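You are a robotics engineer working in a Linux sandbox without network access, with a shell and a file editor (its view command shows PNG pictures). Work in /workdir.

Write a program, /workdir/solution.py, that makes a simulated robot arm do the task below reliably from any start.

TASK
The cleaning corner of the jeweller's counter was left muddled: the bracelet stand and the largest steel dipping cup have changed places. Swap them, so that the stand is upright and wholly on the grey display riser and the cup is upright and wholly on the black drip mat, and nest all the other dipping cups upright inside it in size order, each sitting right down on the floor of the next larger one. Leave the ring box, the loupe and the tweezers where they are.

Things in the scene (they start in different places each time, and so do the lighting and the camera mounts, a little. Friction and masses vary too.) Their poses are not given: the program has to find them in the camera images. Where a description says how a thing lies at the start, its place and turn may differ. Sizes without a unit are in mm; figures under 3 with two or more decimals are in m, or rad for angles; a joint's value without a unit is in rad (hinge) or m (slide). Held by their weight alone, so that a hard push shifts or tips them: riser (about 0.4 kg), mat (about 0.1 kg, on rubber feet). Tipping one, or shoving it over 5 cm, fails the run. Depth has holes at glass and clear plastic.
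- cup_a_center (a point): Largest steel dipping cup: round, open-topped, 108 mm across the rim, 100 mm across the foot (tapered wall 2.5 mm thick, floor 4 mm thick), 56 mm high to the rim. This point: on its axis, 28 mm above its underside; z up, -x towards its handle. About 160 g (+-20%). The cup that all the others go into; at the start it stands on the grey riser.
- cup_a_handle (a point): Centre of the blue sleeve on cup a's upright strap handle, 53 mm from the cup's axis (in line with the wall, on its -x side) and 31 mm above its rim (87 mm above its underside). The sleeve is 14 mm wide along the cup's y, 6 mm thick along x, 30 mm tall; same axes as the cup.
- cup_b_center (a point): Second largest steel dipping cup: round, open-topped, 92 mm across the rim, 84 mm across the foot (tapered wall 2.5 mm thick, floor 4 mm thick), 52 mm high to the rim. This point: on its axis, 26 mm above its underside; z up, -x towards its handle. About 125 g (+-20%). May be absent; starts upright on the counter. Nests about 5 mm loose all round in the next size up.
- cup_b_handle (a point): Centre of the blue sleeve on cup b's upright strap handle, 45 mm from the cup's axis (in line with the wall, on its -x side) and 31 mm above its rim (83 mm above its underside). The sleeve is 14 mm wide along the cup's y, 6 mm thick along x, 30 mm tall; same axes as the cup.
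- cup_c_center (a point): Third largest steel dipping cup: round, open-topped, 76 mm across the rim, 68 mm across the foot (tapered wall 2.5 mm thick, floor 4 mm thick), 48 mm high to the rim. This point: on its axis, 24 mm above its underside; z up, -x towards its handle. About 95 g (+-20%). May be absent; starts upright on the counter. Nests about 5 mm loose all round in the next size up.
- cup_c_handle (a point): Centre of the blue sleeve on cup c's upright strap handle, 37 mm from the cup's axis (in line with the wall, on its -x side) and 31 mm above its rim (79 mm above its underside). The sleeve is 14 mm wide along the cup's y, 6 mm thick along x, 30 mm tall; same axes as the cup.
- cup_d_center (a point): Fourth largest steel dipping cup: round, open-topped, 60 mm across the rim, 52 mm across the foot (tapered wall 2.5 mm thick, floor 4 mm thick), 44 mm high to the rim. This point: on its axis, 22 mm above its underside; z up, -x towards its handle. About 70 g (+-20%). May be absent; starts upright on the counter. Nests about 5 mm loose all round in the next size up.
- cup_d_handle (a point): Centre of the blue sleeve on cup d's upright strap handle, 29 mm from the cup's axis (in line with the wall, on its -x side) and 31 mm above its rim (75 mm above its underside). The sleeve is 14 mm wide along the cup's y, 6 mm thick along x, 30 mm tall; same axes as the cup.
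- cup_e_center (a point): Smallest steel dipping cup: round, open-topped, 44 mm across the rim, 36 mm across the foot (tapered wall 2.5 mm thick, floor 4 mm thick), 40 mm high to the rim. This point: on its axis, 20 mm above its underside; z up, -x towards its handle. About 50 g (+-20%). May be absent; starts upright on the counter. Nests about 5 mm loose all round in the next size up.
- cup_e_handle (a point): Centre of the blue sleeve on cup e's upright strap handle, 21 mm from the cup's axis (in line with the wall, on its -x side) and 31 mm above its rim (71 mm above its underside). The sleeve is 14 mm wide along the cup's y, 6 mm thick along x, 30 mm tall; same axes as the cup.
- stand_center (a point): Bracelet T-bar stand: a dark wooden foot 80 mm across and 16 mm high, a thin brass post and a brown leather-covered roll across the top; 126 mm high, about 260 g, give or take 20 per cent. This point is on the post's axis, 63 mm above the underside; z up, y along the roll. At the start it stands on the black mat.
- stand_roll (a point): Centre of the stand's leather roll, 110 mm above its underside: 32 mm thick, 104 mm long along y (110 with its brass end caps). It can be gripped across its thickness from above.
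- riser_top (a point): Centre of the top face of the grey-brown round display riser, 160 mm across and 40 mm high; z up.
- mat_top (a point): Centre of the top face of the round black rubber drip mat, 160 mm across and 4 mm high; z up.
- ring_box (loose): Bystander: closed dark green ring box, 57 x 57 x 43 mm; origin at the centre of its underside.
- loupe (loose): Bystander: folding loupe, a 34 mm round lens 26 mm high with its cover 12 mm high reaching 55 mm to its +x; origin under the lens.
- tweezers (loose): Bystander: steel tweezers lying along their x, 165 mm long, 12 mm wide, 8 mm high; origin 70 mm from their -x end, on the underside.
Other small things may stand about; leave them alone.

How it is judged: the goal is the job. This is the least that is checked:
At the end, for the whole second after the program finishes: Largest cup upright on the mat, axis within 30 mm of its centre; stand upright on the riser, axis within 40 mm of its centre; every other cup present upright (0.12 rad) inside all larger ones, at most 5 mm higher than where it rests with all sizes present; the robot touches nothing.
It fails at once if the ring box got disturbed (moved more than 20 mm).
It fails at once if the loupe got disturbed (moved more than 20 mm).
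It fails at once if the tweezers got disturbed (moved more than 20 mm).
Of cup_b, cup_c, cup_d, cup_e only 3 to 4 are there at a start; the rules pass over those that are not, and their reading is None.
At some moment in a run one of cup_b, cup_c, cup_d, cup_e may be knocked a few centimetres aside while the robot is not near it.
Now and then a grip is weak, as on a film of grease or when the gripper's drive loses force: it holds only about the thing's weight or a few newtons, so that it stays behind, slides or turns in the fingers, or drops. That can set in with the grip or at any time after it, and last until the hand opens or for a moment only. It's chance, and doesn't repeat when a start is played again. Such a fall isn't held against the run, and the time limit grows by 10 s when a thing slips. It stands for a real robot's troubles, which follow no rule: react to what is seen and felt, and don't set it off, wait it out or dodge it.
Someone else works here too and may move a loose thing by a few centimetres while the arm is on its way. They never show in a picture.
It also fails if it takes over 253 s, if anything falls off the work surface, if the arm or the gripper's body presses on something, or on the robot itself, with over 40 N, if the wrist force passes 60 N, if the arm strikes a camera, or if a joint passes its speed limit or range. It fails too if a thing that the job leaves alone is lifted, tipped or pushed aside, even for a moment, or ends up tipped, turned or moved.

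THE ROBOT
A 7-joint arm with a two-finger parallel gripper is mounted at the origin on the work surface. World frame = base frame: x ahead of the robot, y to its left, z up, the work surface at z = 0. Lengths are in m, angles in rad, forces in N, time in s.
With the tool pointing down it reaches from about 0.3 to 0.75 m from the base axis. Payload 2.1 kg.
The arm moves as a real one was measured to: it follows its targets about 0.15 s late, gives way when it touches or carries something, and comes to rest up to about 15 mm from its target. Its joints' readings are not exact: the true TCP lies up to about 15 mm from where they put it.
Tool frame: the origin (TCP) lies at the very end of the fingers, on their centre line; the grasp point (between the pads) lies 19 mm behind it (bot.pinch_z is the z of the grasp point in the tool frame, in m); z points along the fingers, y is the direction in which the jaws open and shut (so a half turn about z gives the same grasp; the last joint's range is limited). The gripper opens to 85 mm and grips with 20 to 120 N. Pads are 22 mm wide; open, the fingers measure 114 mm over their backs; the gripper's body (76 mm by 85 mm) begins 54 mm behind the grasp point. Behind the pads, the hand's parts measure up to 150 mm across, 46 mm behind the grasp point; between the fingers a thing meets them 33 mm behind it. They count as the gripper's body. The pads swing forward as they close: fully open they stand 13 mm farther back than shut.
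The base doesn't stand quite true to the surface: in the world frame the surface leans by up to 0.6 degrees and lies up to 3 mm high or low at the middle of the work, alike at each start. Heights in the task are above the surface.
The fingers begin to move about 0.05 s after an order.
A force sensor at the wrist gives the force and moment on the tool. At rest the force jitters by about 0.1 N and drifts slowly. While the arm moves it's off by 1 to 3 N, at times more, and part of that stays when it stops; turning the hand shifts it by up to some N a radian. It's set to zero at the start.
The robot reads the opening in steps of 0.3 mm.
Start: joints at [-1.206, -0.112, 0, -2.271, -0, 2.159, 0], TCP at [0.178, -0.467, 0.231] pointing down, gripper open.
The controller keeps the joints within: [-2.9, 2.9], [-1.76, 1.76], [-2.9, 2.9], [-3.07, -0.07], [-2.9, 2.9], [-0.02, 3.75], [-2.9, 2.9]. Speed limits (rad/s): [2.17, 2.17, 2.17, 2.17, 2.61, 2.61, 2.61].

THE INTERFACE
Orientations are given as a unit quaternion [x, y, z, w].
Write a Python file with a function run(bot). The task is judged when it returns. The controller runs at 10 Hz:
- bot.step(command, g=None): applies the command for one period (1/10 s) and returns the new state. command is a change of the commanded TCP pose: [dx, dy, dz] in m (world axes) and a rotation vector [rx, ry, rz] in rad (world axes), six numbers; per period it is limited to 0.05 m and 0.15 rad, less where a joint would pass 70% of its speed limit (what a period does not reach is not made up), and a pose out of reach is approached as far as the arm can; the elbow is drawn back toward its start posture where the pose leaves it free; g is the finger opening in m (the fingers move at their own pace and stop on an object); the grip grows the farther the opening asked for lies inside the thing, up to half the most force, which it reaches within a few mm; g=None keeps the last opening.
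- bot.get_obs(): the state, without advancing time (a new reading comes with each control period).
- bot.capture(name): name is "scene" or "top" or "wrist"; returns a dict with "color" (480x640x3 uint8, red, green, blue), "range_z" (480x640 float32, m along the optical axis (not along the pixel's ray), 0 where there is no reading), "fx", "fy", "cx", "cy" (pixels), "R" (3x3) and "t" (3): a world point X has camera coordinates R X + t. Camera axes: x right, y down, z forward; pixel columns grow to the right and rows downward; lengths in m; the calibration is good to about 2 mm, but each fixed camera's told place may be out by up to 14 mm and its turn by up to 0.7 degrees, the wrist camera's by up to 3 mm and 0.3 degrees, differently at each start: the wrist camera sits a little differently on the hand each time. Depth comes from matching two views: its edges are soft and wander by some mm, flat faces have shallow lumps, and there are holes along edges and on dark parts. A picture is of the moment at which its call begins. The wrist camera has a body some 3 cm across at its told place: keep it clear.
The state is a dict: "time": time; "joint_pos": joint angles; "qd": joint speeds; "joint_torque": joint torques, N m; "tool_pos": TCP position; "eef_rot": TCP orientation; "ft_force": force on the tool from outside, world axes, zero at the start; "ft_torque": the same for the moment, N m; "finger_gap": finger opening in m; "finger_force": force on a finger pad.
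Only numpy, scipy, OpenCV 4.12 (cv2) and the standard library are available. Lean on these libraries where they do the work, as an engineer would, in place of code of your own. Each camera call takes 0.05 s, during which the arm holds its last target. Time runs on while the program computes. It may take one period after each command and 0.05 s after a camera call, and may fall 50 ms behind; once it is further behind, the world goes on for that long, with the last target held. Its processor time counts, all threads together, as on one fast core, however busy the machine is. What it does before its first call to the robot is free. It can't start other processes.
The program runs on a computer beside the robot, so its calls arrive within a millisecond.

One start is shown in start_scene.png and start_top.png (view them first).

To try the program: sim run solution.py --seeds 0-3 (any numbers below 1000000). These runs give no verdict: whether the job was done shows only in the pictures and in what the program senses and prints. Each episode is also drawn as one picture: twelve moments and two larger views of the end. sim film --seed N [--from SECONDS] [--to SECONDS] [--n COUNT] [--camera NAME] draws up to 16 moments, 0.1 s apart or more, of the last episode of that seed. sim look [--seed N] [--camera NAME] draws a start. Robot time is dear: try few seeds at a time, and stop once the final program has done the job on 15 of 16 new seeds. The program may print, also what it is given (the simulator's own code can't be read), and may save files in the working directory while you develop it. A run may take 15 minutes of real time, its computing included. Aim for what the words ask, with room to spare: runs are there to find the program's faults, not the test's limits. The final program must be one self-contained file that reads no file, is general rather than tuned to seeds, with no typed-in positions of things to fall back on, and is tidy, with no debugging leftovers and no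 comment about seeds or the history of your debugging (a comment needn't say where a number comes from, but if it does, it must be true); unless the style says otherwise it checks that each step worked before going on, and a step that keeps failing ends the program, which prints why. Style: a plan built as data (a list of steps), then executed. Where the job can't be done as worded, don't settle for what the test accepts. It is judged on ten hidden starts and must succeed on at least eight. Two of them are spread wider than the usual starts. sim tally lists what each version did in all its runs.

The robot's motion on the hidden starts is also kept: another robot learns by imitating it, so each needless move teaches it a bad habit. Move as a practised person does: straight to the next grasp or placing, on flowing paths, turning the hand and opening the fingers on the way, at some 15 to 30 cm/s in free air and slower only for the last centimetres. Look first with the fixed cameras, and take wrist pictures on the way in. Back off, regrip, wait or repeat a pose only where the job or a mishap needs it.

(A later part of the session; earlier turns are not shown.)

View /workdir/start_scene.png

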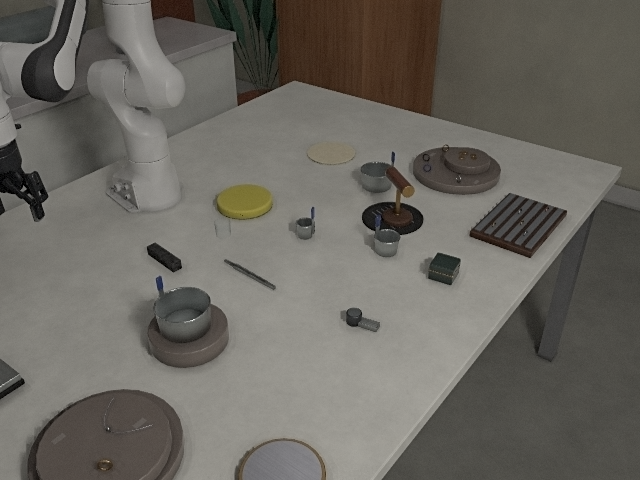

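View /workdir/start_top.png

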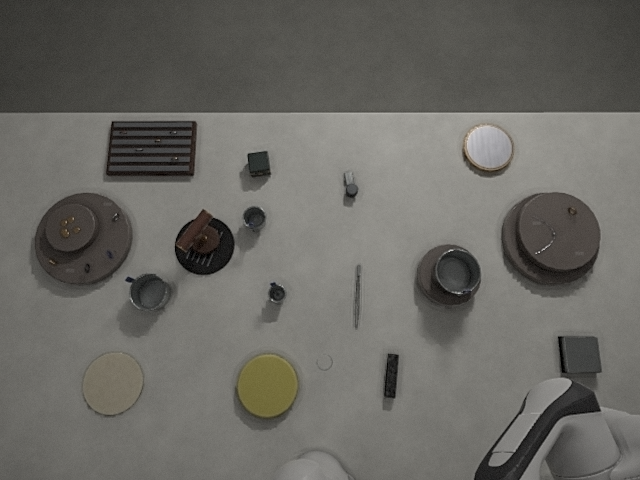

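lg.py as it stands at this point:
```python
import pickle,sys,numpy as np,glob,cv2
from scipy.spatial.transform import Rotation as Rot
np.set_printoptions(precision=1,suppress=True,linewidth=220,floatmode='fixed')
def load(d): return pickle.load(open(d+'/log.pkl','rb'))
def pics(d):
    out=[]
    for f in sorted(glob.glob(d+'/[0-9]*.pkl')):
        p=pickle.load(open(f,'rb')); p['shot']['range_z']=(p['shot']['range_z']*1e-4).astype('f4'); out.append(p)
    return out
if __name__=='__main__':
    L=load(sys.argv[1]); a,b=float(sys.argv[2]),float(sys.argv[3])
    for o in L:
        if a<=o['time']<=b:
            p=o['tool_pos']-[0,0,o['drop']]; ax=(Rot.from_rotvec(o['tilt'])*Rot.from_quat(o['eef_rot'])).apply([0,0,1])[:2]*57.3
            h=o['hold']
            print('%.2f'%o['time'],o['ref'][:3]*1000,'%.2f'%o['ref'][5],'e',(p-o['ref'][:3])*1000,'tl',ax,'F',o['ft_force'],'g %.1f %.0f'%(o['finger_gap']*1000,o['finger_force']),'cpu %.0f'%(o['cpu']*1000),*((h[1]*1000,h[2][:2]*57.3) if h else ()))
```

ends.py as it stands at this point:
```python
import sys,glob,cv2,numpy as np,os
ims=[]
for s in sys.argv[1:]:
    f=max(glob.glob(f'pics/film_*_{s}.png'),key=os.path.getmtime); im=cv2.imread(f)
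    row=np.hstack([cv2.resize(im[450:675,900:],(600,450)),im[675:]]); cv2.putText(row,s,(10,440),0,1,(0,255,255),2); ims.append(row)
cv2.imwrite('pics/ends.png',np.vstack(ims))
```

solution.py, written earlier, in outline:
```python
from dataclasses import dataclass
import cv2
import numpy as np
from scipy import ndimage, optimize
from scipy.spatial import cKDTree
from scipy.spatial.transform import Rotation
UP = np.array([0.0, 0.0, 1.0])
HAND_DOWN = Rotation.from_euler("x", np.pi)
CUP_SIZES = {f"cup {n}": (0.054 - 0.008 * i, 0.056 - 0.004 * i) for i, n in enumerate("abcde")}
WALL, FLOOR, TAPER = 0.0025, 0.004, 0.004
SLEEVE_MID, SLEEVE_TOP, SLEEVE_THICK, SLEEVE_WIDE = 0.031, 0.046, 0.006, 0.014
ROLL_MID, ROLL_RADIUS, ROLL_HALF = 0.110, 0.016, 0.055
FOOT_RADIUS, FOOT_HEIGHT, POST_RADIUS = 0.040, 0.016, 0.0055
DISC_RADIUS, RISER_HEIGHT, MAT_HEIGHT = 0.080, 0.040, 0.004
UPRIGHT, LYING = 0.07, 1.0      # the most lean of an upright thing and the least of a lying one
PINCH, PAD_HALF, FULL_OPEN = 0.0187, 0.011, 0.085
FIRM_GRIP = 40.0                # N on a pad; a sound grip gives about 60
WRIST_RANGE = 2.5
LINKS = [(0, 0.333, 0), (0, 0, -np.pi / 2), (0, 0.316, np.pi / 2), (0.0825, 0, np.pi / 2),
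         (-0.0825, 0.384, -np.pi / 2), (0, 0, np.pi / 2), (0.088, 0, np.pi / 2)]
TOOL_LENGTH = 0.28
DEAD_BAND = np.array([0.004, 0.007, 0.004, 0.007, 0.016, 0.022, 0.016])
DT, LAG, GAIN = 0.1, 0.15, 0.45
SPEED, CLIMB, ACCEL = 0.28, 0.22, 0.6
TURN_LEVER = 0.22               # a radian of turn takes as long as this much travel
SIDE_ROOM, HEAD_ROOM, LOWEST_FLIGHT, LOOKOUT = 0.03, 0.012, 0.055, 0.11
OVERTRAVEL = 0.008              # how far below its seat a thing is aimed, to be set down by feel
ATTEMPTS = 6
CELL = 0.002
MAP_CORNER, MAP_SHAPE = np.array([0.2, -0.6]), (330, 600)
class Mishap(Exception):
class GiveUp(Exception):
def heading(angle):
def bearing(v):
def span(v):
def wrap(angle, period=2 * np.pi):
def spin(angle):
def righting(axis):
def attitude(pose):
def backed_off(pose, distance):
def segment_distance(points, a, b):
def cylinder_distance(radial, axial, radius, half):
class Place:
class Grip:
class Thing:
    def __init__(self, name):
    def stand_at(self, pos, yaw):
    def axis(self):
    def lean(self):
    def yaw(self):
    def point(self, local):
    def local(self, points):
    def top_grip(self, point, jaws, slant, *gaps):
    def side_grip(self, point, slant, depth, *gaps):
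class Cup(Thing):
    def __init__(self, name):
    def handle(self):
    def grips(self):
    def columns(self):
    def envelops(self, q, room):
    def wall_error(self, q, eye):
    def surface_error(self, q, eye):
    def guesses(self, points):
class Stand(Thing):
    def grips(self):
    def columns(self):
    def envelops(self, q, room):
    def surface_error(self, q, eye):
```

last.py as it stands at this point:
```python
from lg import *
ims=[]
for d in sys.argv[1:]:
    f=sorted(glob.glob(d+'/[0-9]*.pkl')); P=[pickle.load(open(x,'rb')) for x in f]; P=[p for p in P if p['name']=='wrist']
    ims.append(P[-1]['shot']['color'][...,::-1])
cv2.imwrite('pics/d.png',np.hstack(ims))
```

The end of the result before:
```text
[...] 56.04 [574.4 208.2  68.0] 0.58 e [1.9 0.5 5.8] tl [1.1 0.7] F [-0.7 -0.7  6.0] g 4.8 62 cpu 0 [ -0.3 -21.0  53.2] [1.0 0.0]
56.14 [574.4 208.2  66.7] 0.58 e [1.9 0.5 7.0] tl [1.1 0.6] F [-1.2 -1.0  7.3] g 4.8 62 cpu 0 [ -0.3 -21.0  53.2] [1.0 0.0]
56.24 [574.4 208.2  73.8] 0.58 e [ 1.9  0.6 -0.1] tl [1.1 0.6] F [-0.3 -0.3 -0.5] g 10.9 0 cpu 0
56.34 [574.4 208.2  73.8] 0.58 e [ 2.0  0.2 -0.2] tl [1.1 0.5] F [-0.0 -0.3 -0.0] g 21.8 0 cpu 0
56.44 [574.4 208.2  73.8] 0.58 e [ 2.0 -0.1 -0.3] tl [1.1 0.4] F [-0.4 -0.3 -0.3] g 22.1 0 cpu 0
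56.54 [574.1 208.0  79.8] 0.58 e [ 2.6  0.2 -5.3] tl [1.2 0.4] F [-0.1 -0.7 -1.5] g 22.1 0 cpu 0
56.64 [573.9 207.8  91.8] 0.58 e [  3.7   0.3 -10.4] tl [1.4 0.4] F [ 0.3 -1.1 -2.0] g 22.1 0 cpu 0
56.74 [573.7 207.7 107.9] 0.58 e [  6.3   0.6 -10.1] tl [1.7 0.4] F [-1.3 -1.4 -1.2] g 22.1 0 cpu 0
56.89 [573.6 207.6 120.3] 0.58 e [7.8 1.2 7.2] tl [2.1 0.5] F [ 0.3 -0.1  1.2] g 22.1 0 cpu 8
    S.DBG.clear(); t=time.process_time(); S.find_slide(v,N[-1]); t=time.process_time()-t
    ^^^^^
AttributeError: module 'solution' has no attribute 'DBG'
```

```bash
cd /workdir && cat > t7.py <<'P'
from lg import *
import solution as S
np.set_printoptions(precision=4)
for d in sys.argv[1:]:
    L=load(d); P=L[0]['tool_pos'].copy(); R=Rot.from_quat(L[0]['eef_rot']); D=[];V=[];Q=[]
    for a,o in zip(L,L[1:]):
        P=P+o['cmd'][:3]; R=Rot.from_rotvec(o['cmd'][3:])*R
        J=np.linalg.pinv(S.jacobian(o['joint_pos'],o['tool_pos']))
        D.append(J@np.r_[P-o['tool_pos'],(R*Rot.from_quat(o['eef_rot']).inv()).as_rotvec()]); V.append(o['qd']); Q.append(J@o['cmd'])
    D,V,Q=map(np.array,(D,V,Q)); print(d)
    for j in (0,1,3,5):
        m=abs(V[:,j])>.03; A=np.c_[np.sign(V[m,j]),V[m,j],Q[m,j],np.ones(m.sum())]; w=np.linalg.lstsq(A,D[m,j],rcond=None)[0]
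        print(' j',j+1,w,'lag %.3f'%(w[1]+w[2]*.1),'res %.4f'%np.std(A@w-D[m,j]))
P
python3 t7.py data/r_222649414 data/r_222097118 data/r_221771864 data/r_221767943
```

```text
data/r_222649414
 j 1 [ 0.0049  0.0189  1.0625 -0.0076] lag 0.125 res 0.0092
 j 2 [-0.0004  0.0837  1.3622 -0.0201] lag 0.220 res 0.0171
 j 4 [-0.0032  0.1243  1.2478 -0.0100] lag 0.249 res 0.0287
 j 6 [ 0.0250  0.0807  0.8888 -0.0199] lag 0.170 res 0.0383
data/r_222097118
 j 1 [ 0.0007  0.0311  0.9095 -0.0081] lag 0.122 res 0.0111
 j 2 [ 0.0022  0.0787  1.3818 -0.0371] lag 0.217 res 0.0137
 j 4 [ 0.0012  0.0974  1.4605 -0.0197] lag 0.243 res 0.0241
 j 6 [ 0.0286  0.0334  1.2226 -0.0252] lag 0.156 res 0.0279
data/r_221771864
 j 1 [-0.0030  0.0282  1.2294 -0.0094] lag 0.151 res 0.0112
 j 2 [ 0.0040  0.0659  1.4255 -0.0381] lag 0.208 res 0.0177
 j 4 [ 0.0043  0.0599  1.6170 -0.0347] lag 0.222 res 0.0279
 j 6 [0.0296 0.0350 1.1762 0.0117] lag 0.153 res 0.0325
data/r_221767943
 j 1 [ 0.0043  0.0136  1.1801 -0.0141] lag 0.132 res 0.0081
 j 2 [ 0.0004  0.0778  1.5774 -0.0463] lag 0.236 res 0.0147
 j 4 [ 0.0003  0.1034  1.5209 -0.0343] lag 0.255 res 0.0230
 j 6 [ 0.0304  0.0343  1.3339 -0.0117] lag 0.168 res 0.0251
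```

```bash
cd /workdir && md5sum solution.py; sim run solution.py --seeds 308-311 2>&1 | cut -c1-250 | grep -v "done$"; python3 ends.py 308 309 310 311
```

View /workdir/pics/ends.png

```text
f33655d61ae42da1584927ed83e921dd  solution.py
seed 308: ran (51.89 s, 0.34 s of it while the program computed)
  peaks (forces smoothed over 0.04 s; joint_speed as a share of its limit): {'wrist_N': 4.97, 'joint_speed': 0.49}; upsets: ['cup_b was moved 21 mm at 1.5 s', 'cup_c knocked at 44.2 s']
  printed:
    plan: stand to a free spot; cup a to mat; stand to riser; cup b to cup a; cup c to cup b; cup d to cup c
     50.5 s  all in place
seed 309: ran (61.2 s, 0.35 s of it while the program computed)
  peaks (forces smoothed over 0.04 s; joint_speed as a share of its limit): {'wrist_N': 8.25, 'joint_speed': 0.5}; upsets: ['cup_b knocked at 34.8 s']
  printed:
    plan: stand to a free spot; cup a to mat; stand to riser; cup b to cup a; cup c to cup b; cup d to cup c; cup e to cup d
     27.4 s  cup b to cup a: the grip on the cup b was failing, so it was set down
     45.1 s  cup d to cup c: the grip on the cup d was failing, so it was set down
     59.8 s  all in place
seed 310: ran (62.25 s, 0.35 s of it while the program computed)
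  peaks (forces smoothed over 0.04 s; joint_speed as a share of its limit): {'wrist_N': 12.54, 'joint_speed': 0.61}
  printed:
    plan: stand to a free spot; cup a to mat; stand to riser; cup b to cup a; cup c to cup b; cup d to cup c; cup e to cup d
      4.8 s  stand to a free spot: the grip on the stand was failing, so it was set down
     60.9 s  all in place
seed 311: ran (47.69 s, 0.34 s of it while the program computed)
  peaks (forces smoothed over 0.04 s; joint_speed as a share of its limit): {'wrist_N': 8.66, 'joint_speed': 0.42}; upsets: ['cup_d knocked at 31.5 s']
  printed:
    plan: stand to a free spot; cup a to mat; stand to riser; cup c to cup a; cup d to cup c; cup e to cup d
     46.3 s  all in place
seed 308 drawn, picture: /workdir/pics/film_72_308.png
seed 309 drawn, picture: /workdir/pics/film_72_309.png
seed 310 drawn, picture: /workdir/pics/film_72_310.png
seed 311 drawn, picture: /workdir/pics/film_72_311.png
4 run
```

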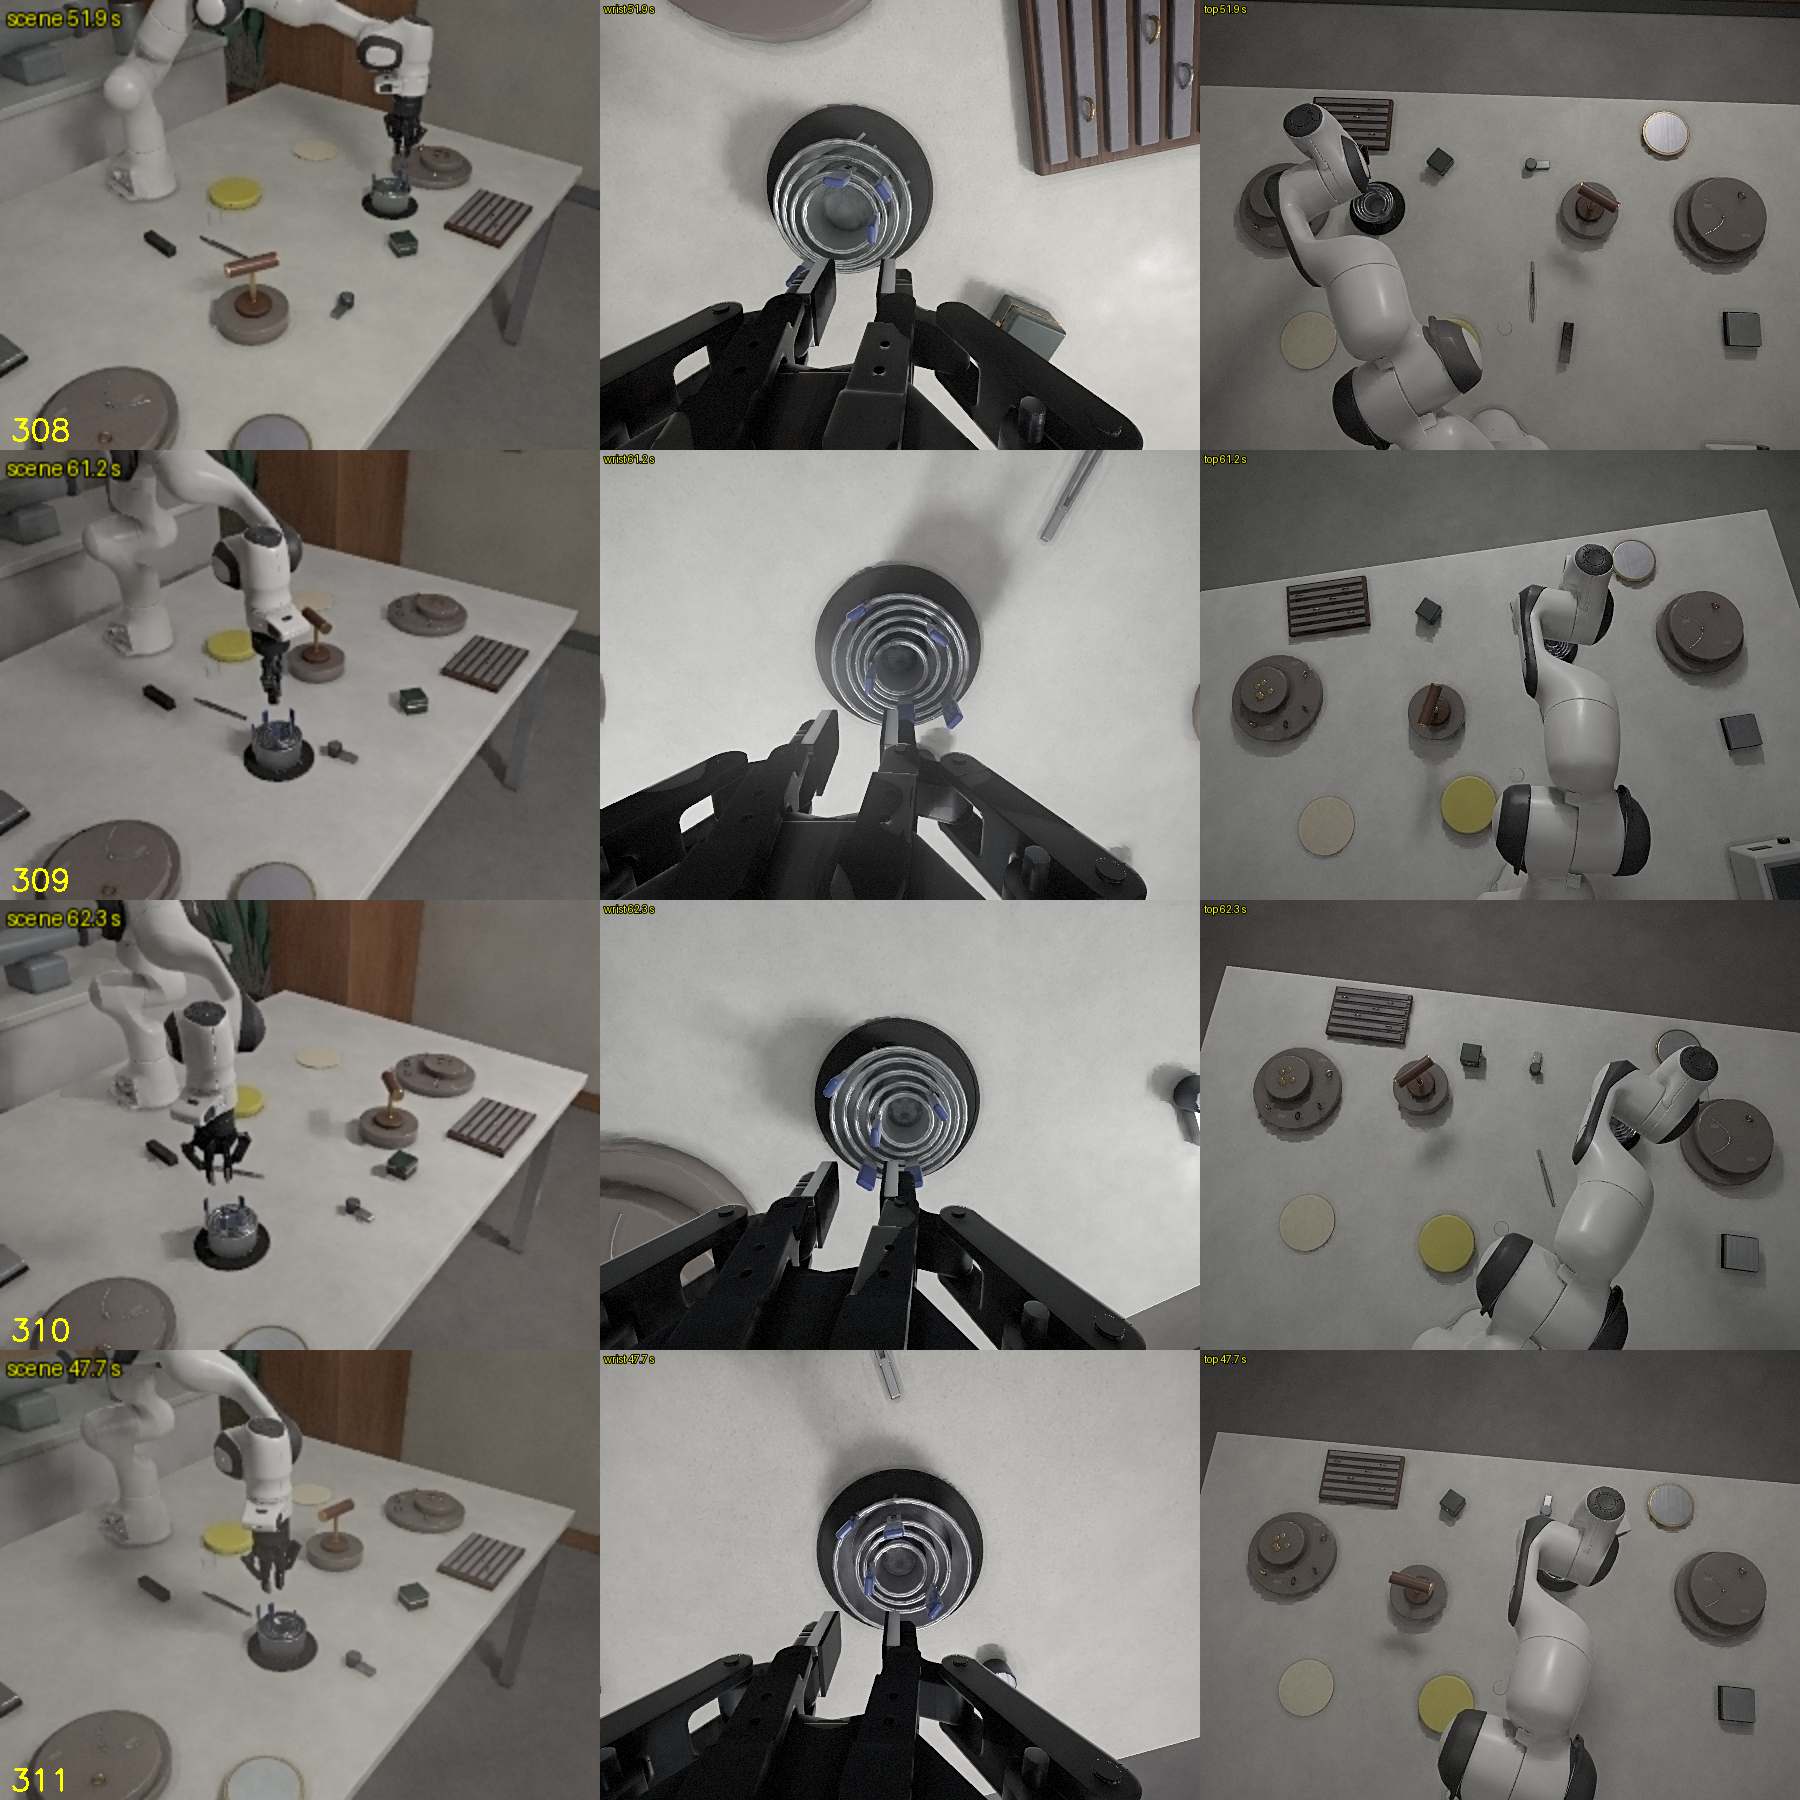

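```bash
cd /workdir && sim run solution.py --seeds 312-315 2>&1 | cut -c1-250 | grep -v "done$"; python3 ends.py 312 313 314 315; sim tally | tail -9; md5sum solution.py
```

View /workdir/pics/ends.png

```text
seed 312: ran (61.52 s, 0.37 s of it while the program computed)
  peaks (forces smoothed over 0.04 s; joint_speed as a share of its limit): {'wrist_N': 8.57, 'joint_speed': 0.43}; upsets: ['cup_b was moved 31 mm at 6.1 s', 'cup_c knocked at 18.6 s']
  printed:
    plan: stand to a free spot; cup a to mat; stand to riser; cup b to cup a; cup c to cup b; cup d to cup c; cup e to cup d
     26.7 s  cup b to cup a: the grip on the cup b was failing, so it was set down
     28.6 s  cup b to cup a: the grip on the cup b was failing, so it was set down
     60.1 s  all in place
seed 313: ran (52.38 s, 0.33 s of it while the program computed)
  peaks (forces smoothed over 0.04 s; joint_speed as a share of its limit): {'wrist_N': 9.37, 'joint_speed': 0.45}; upsets: ['cup_b was moved 16 mm at 1.4 s']
  printed:
    plan: stand to a free spot; cup a to mat; stand to riser; cup b to cup a; cup c to cup b; cup d to cup c
     51.0 s  all in place
seed 314: ran (53.4 s, 0.35 s of it while the program computed)
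  peaks (forces smoothed over 0.04 s; joint_speed as a share of its limit): {'wrist_N': 9.7, 'joint_speed': 0.57}; upsets: ['cup_b was moved 18 mm at 2.7 s', 'cup_c knocked at 32.7 s']
  printed:
    plan: stand to a free spot; cup a to mat; stand to riser; cup b to cup a; cup c to cup b; cup e to cup c
     52.0 s  all in place
seed 315: ran (66.42 s, 0.37 s of it while the program computed)
  peaks (forces smoothed over 0.04 s; joint_speed as a share of its limit): {'wrist_N': 14.38, 'joint_speed': 0.61}; upsets: ['cup_d knocked at 54.1 s']
  printed:
    plan: stand to a free spot; cup a to mat; stand to riser; cup b to cup a; cup c to cup b; cup d to cup c; cup e to cup d
     32.9 s  cup b to cup a: the grip on the cup b was failing, so it was set down
     60.2 s  cup e to cup d: the cup e caught on something 39 mm above its seat
     65.0 s  all in place
seed 312 drawn, picture: /workdir/pics/film_76_312.png
seed 313 drawn, picture: /workdir/pics/film_76_313.png
seed 314 drawn, picture: /workdir/pics/film_76_314.png
seed 315 drawn, picture: /workdir/pics/film_76_315.png
4 run
version 10, dev.py: 3 runs, on seeds 12,14-15; peak wrist force 9 N, highest fall 119 mm, largest shift of a thing to be left alone 3 mm
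version 11, dev.py: 4 runs, on seeds 16-19; peak wrist force 11 N, highest fall 101 mm, largest shift of a thing to be left alone 10 mm
version 12, dev.py: 4 runs, on seeds 20-23; peak wrist force 22 N, highest fall 94 mm, largest shift of a thing to be left alone 46 mm
version 13, dev.py: 2 runs, on seeds 100-101; peak wrist force 22 N, highest fall 0 mm, largest shift of a thing to be left alone 0 mm
version 14, dev.py: 4 runs, on seeds 101-103,207; peak wrist force 20 N, highest fall 0 mm, largest shift of a thing to be left alone 0 mm
version 15, solution.py: 8 runs, on seeds 200-207; peak wrist force 19 N, highest fall 0 mm, largest shift of a thing to be left alone 29 mm
version 16, dev.py: 1 runs, on seeds 207; peak wrist force 15 N, highest fall 0 mm, largest shift of a thing to be left alone 0 mm
version 17, solution.py as it stands: 16 runs, on seeds 300-315; peak wrist force 14 N, highest fall 0 mm, largest shift of a thing to be left alone 0 mm
version 18, dev.py: 1 runs, on seeds 306; peak wrist force 10 N, highest fall 0 mm, largest shift of a thing to be left alone 0 mm
f33655d61ae42da1584927ed83e921dd  solution.py
```

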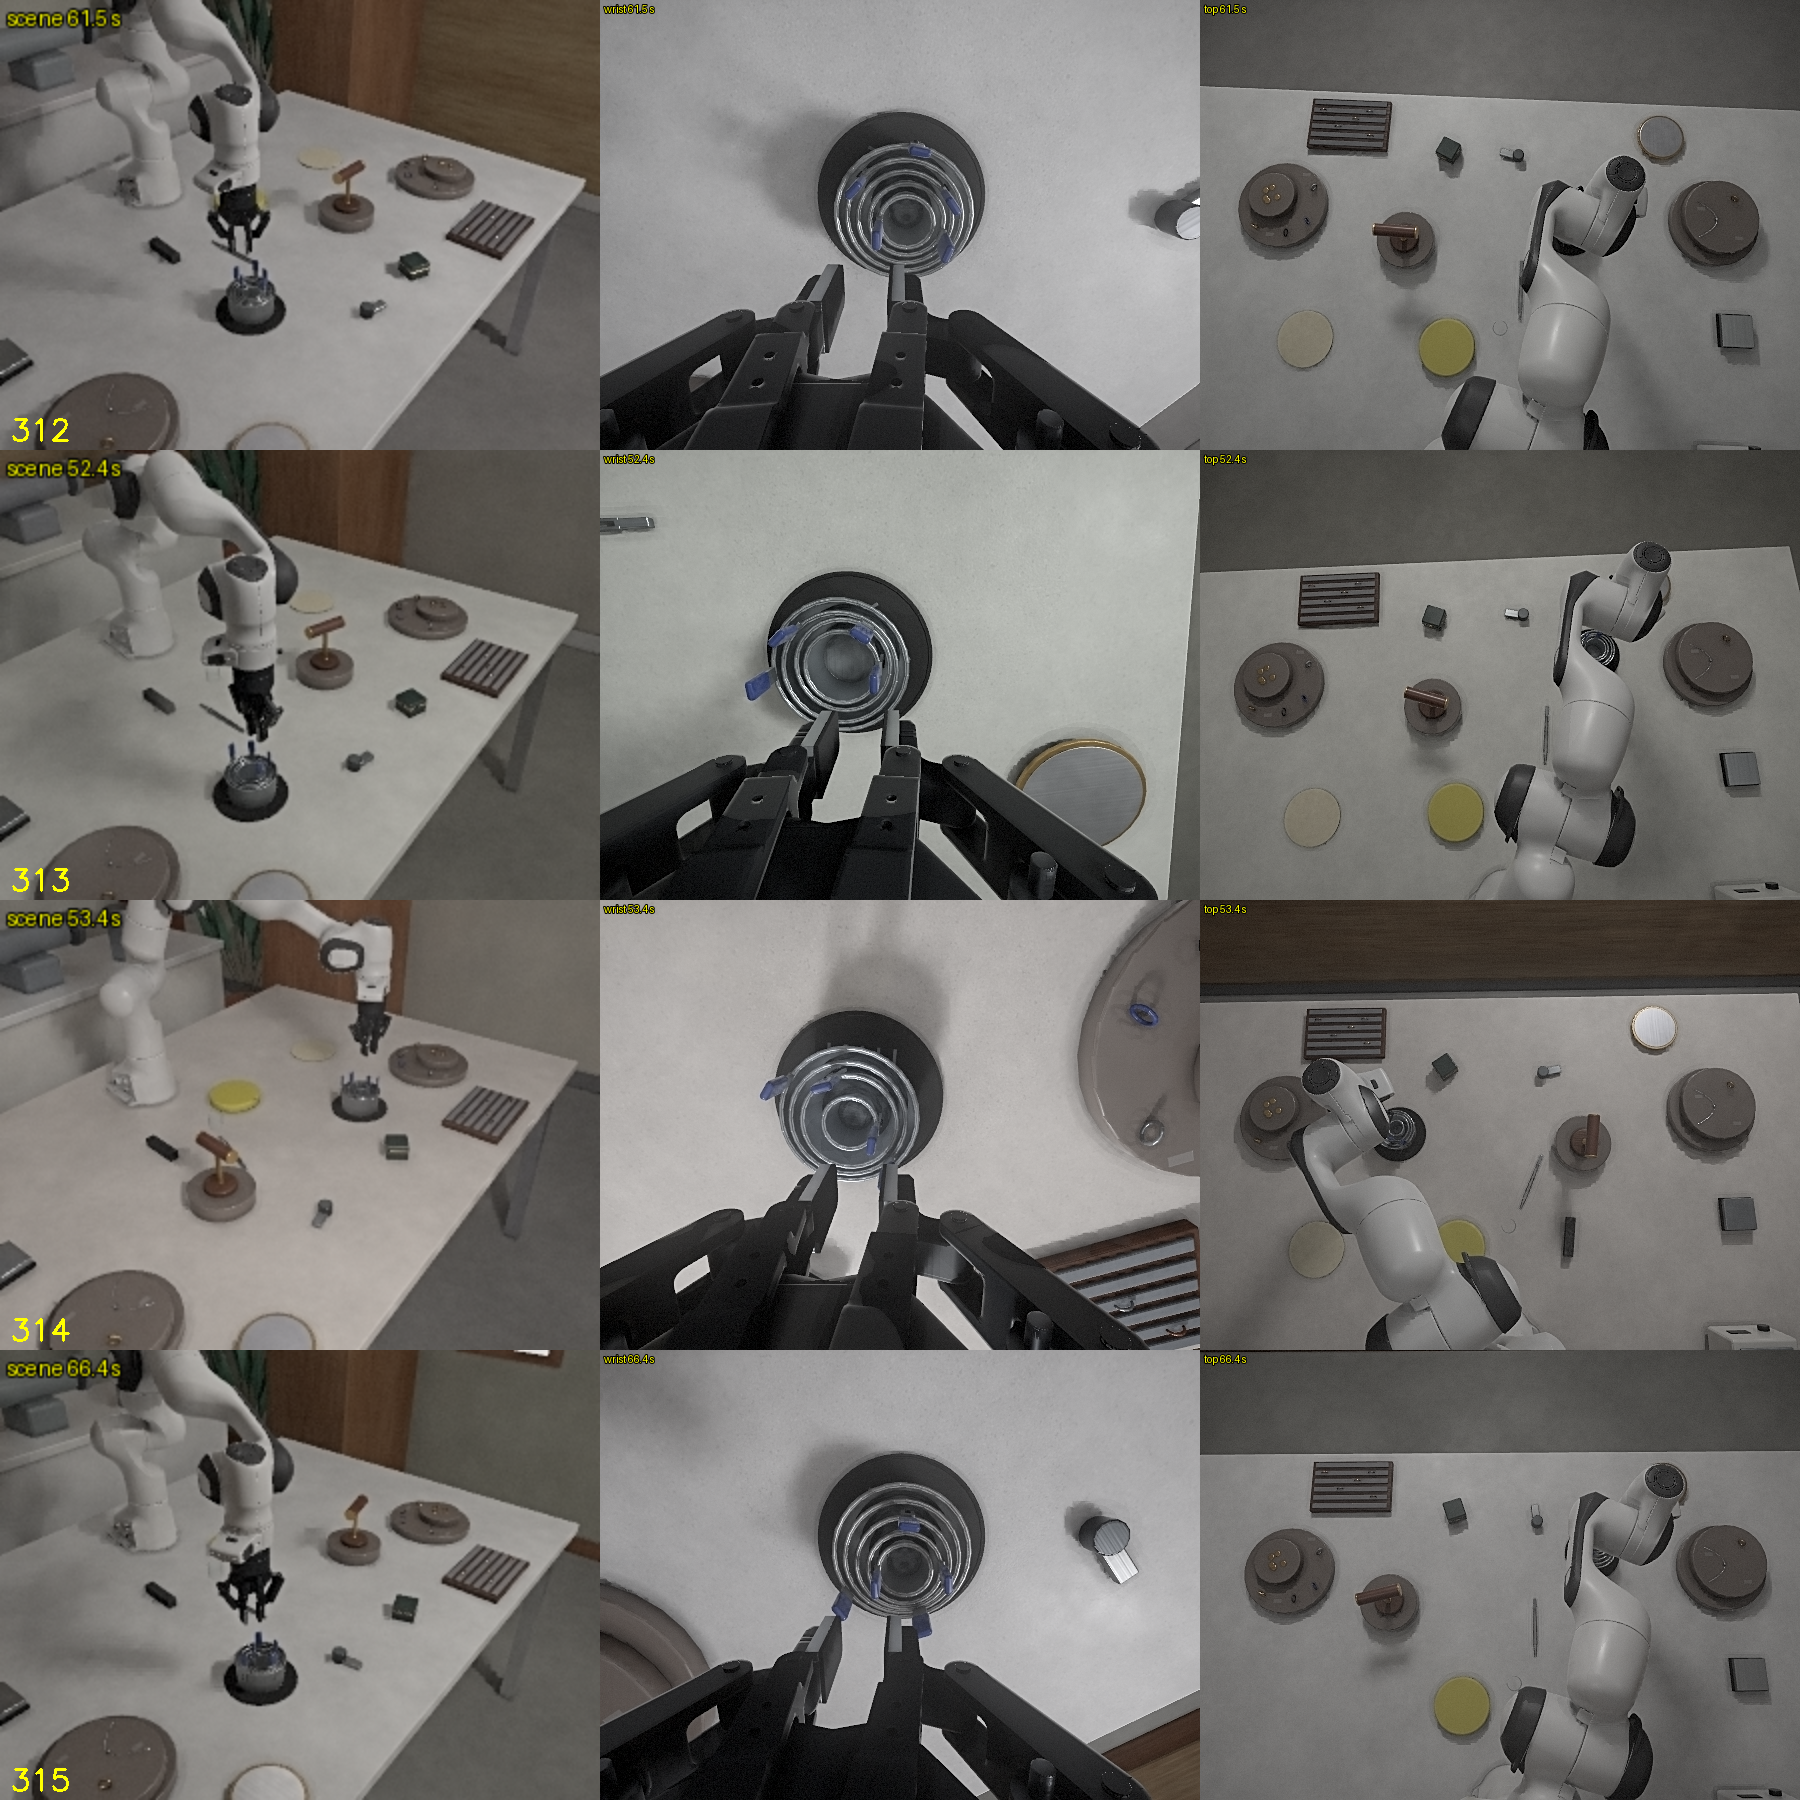

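```bash
cd /workdir && python3 - <<'P'
import cv2,glob,numpy as np
rows=[]
for s in range(200,208):
    f=glob.glob(f'pics/film_5[37]_{s}.png')[0]; im=cv2.imread(f)
    a,b=im[:225,:300],im[450:675,900:]
    r=np.hstack([cv2.resize(x[40:],None,fx=1.6,fy=1.6,interpolation=cv2.INTER_CUBIC) for x in (a,b)]); cv2.putText(r,str(s),(5,25),0,.8,(0,255,255),2); rows.append(r)
cv2.imwrite('pics/d.png',np.vstack([np.hstack(rows[i:i+2]) for i in range(0,8,2)]))
P
```

View /workdir/pics/d.png

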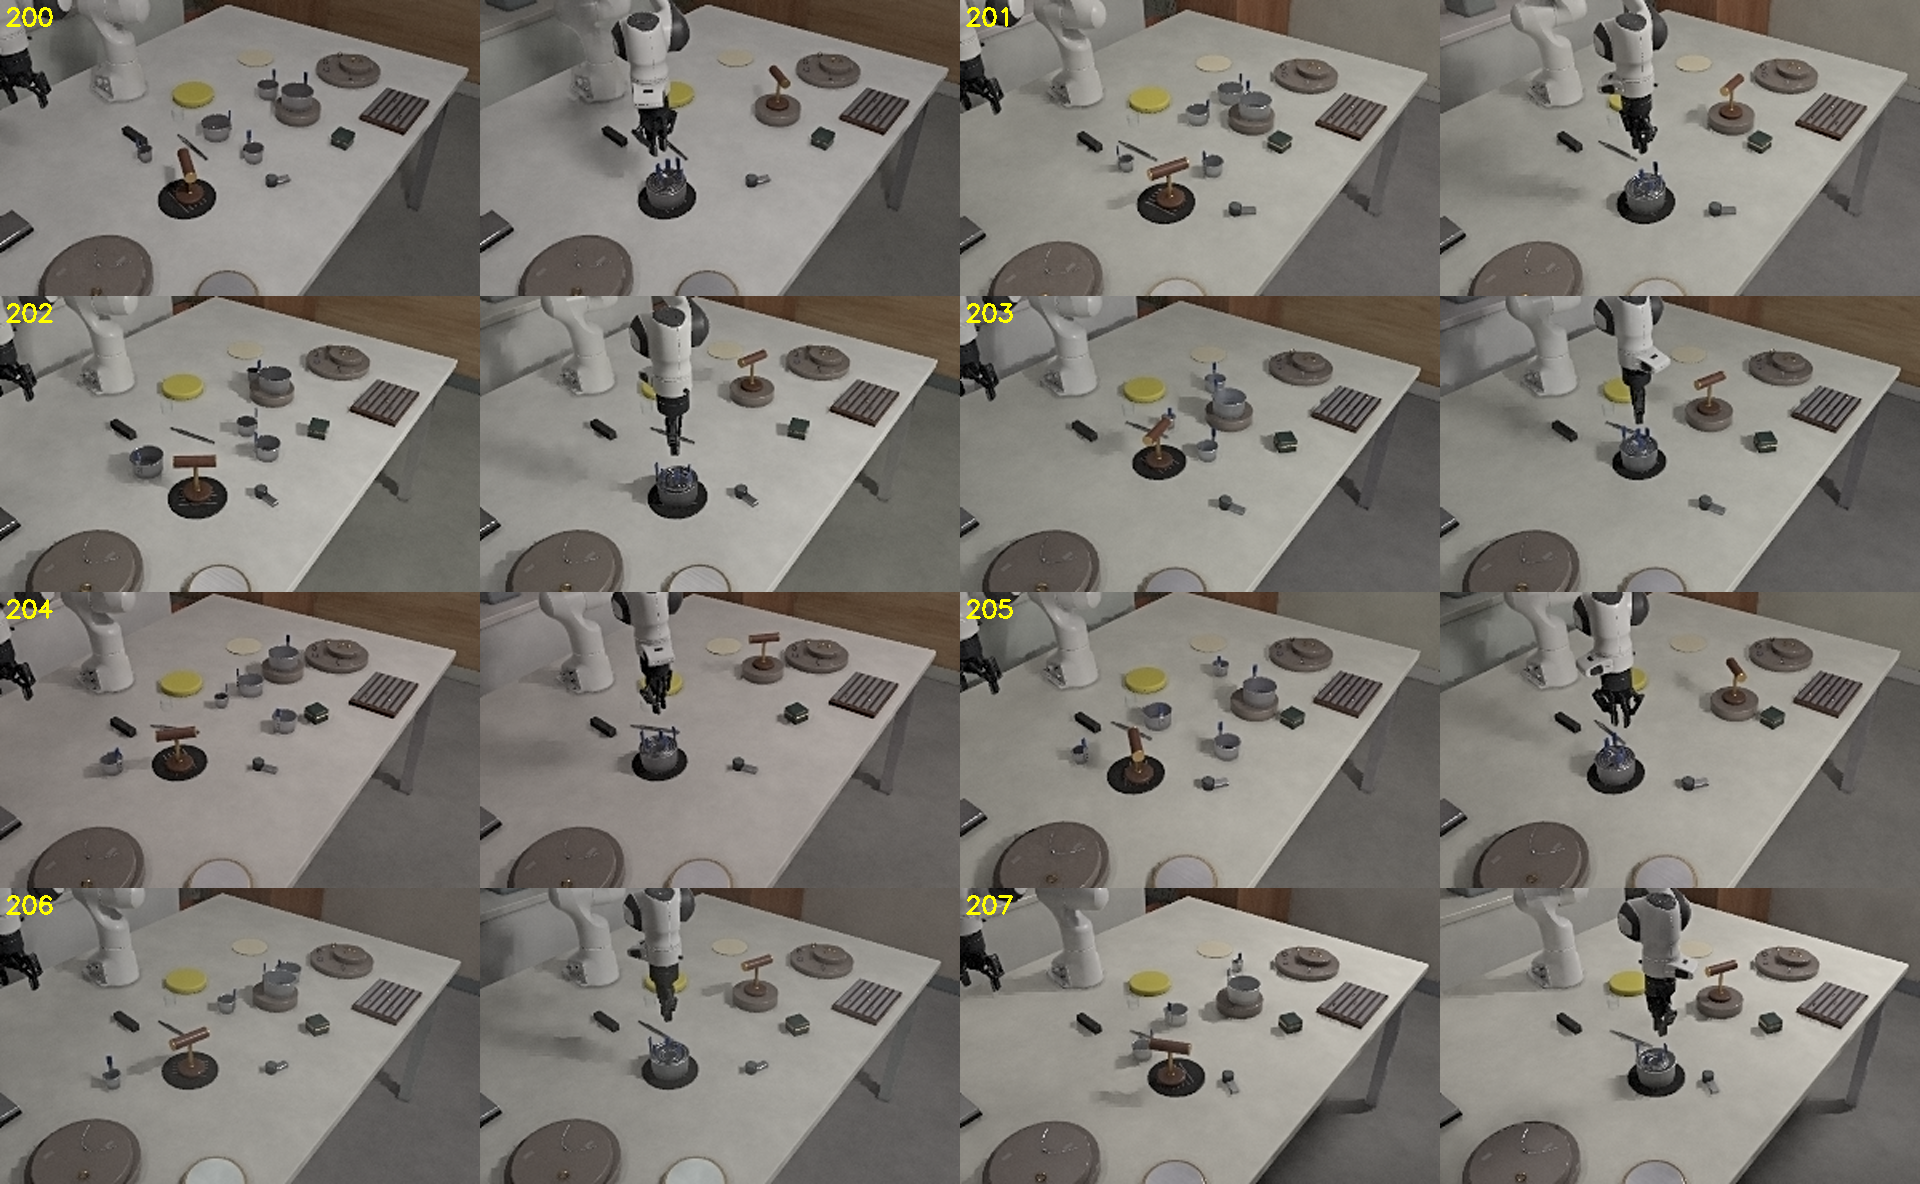

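```bash
cd /workdir && sim film --seed 205 --from 11.8 --to 12.9 --n 12 --camera scene 2>&1 | tail -2
```

```text
picture: /workdir/pics/part_4_205.png
```

View /workdir/pics/part_4_205.png

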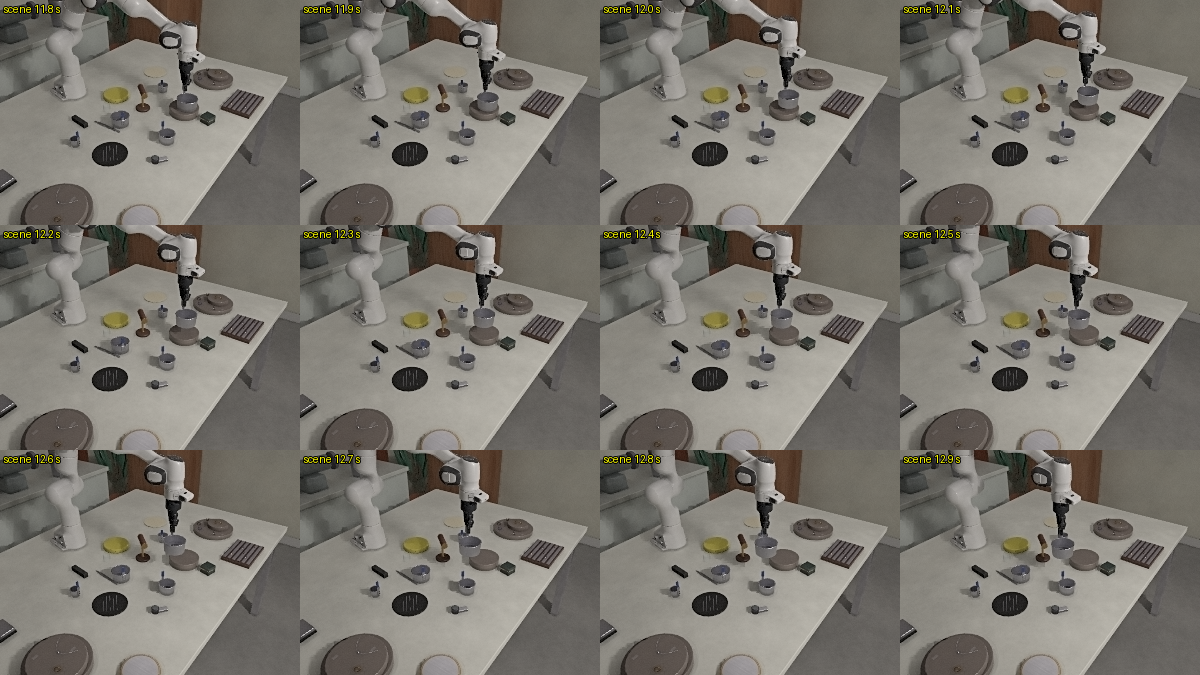

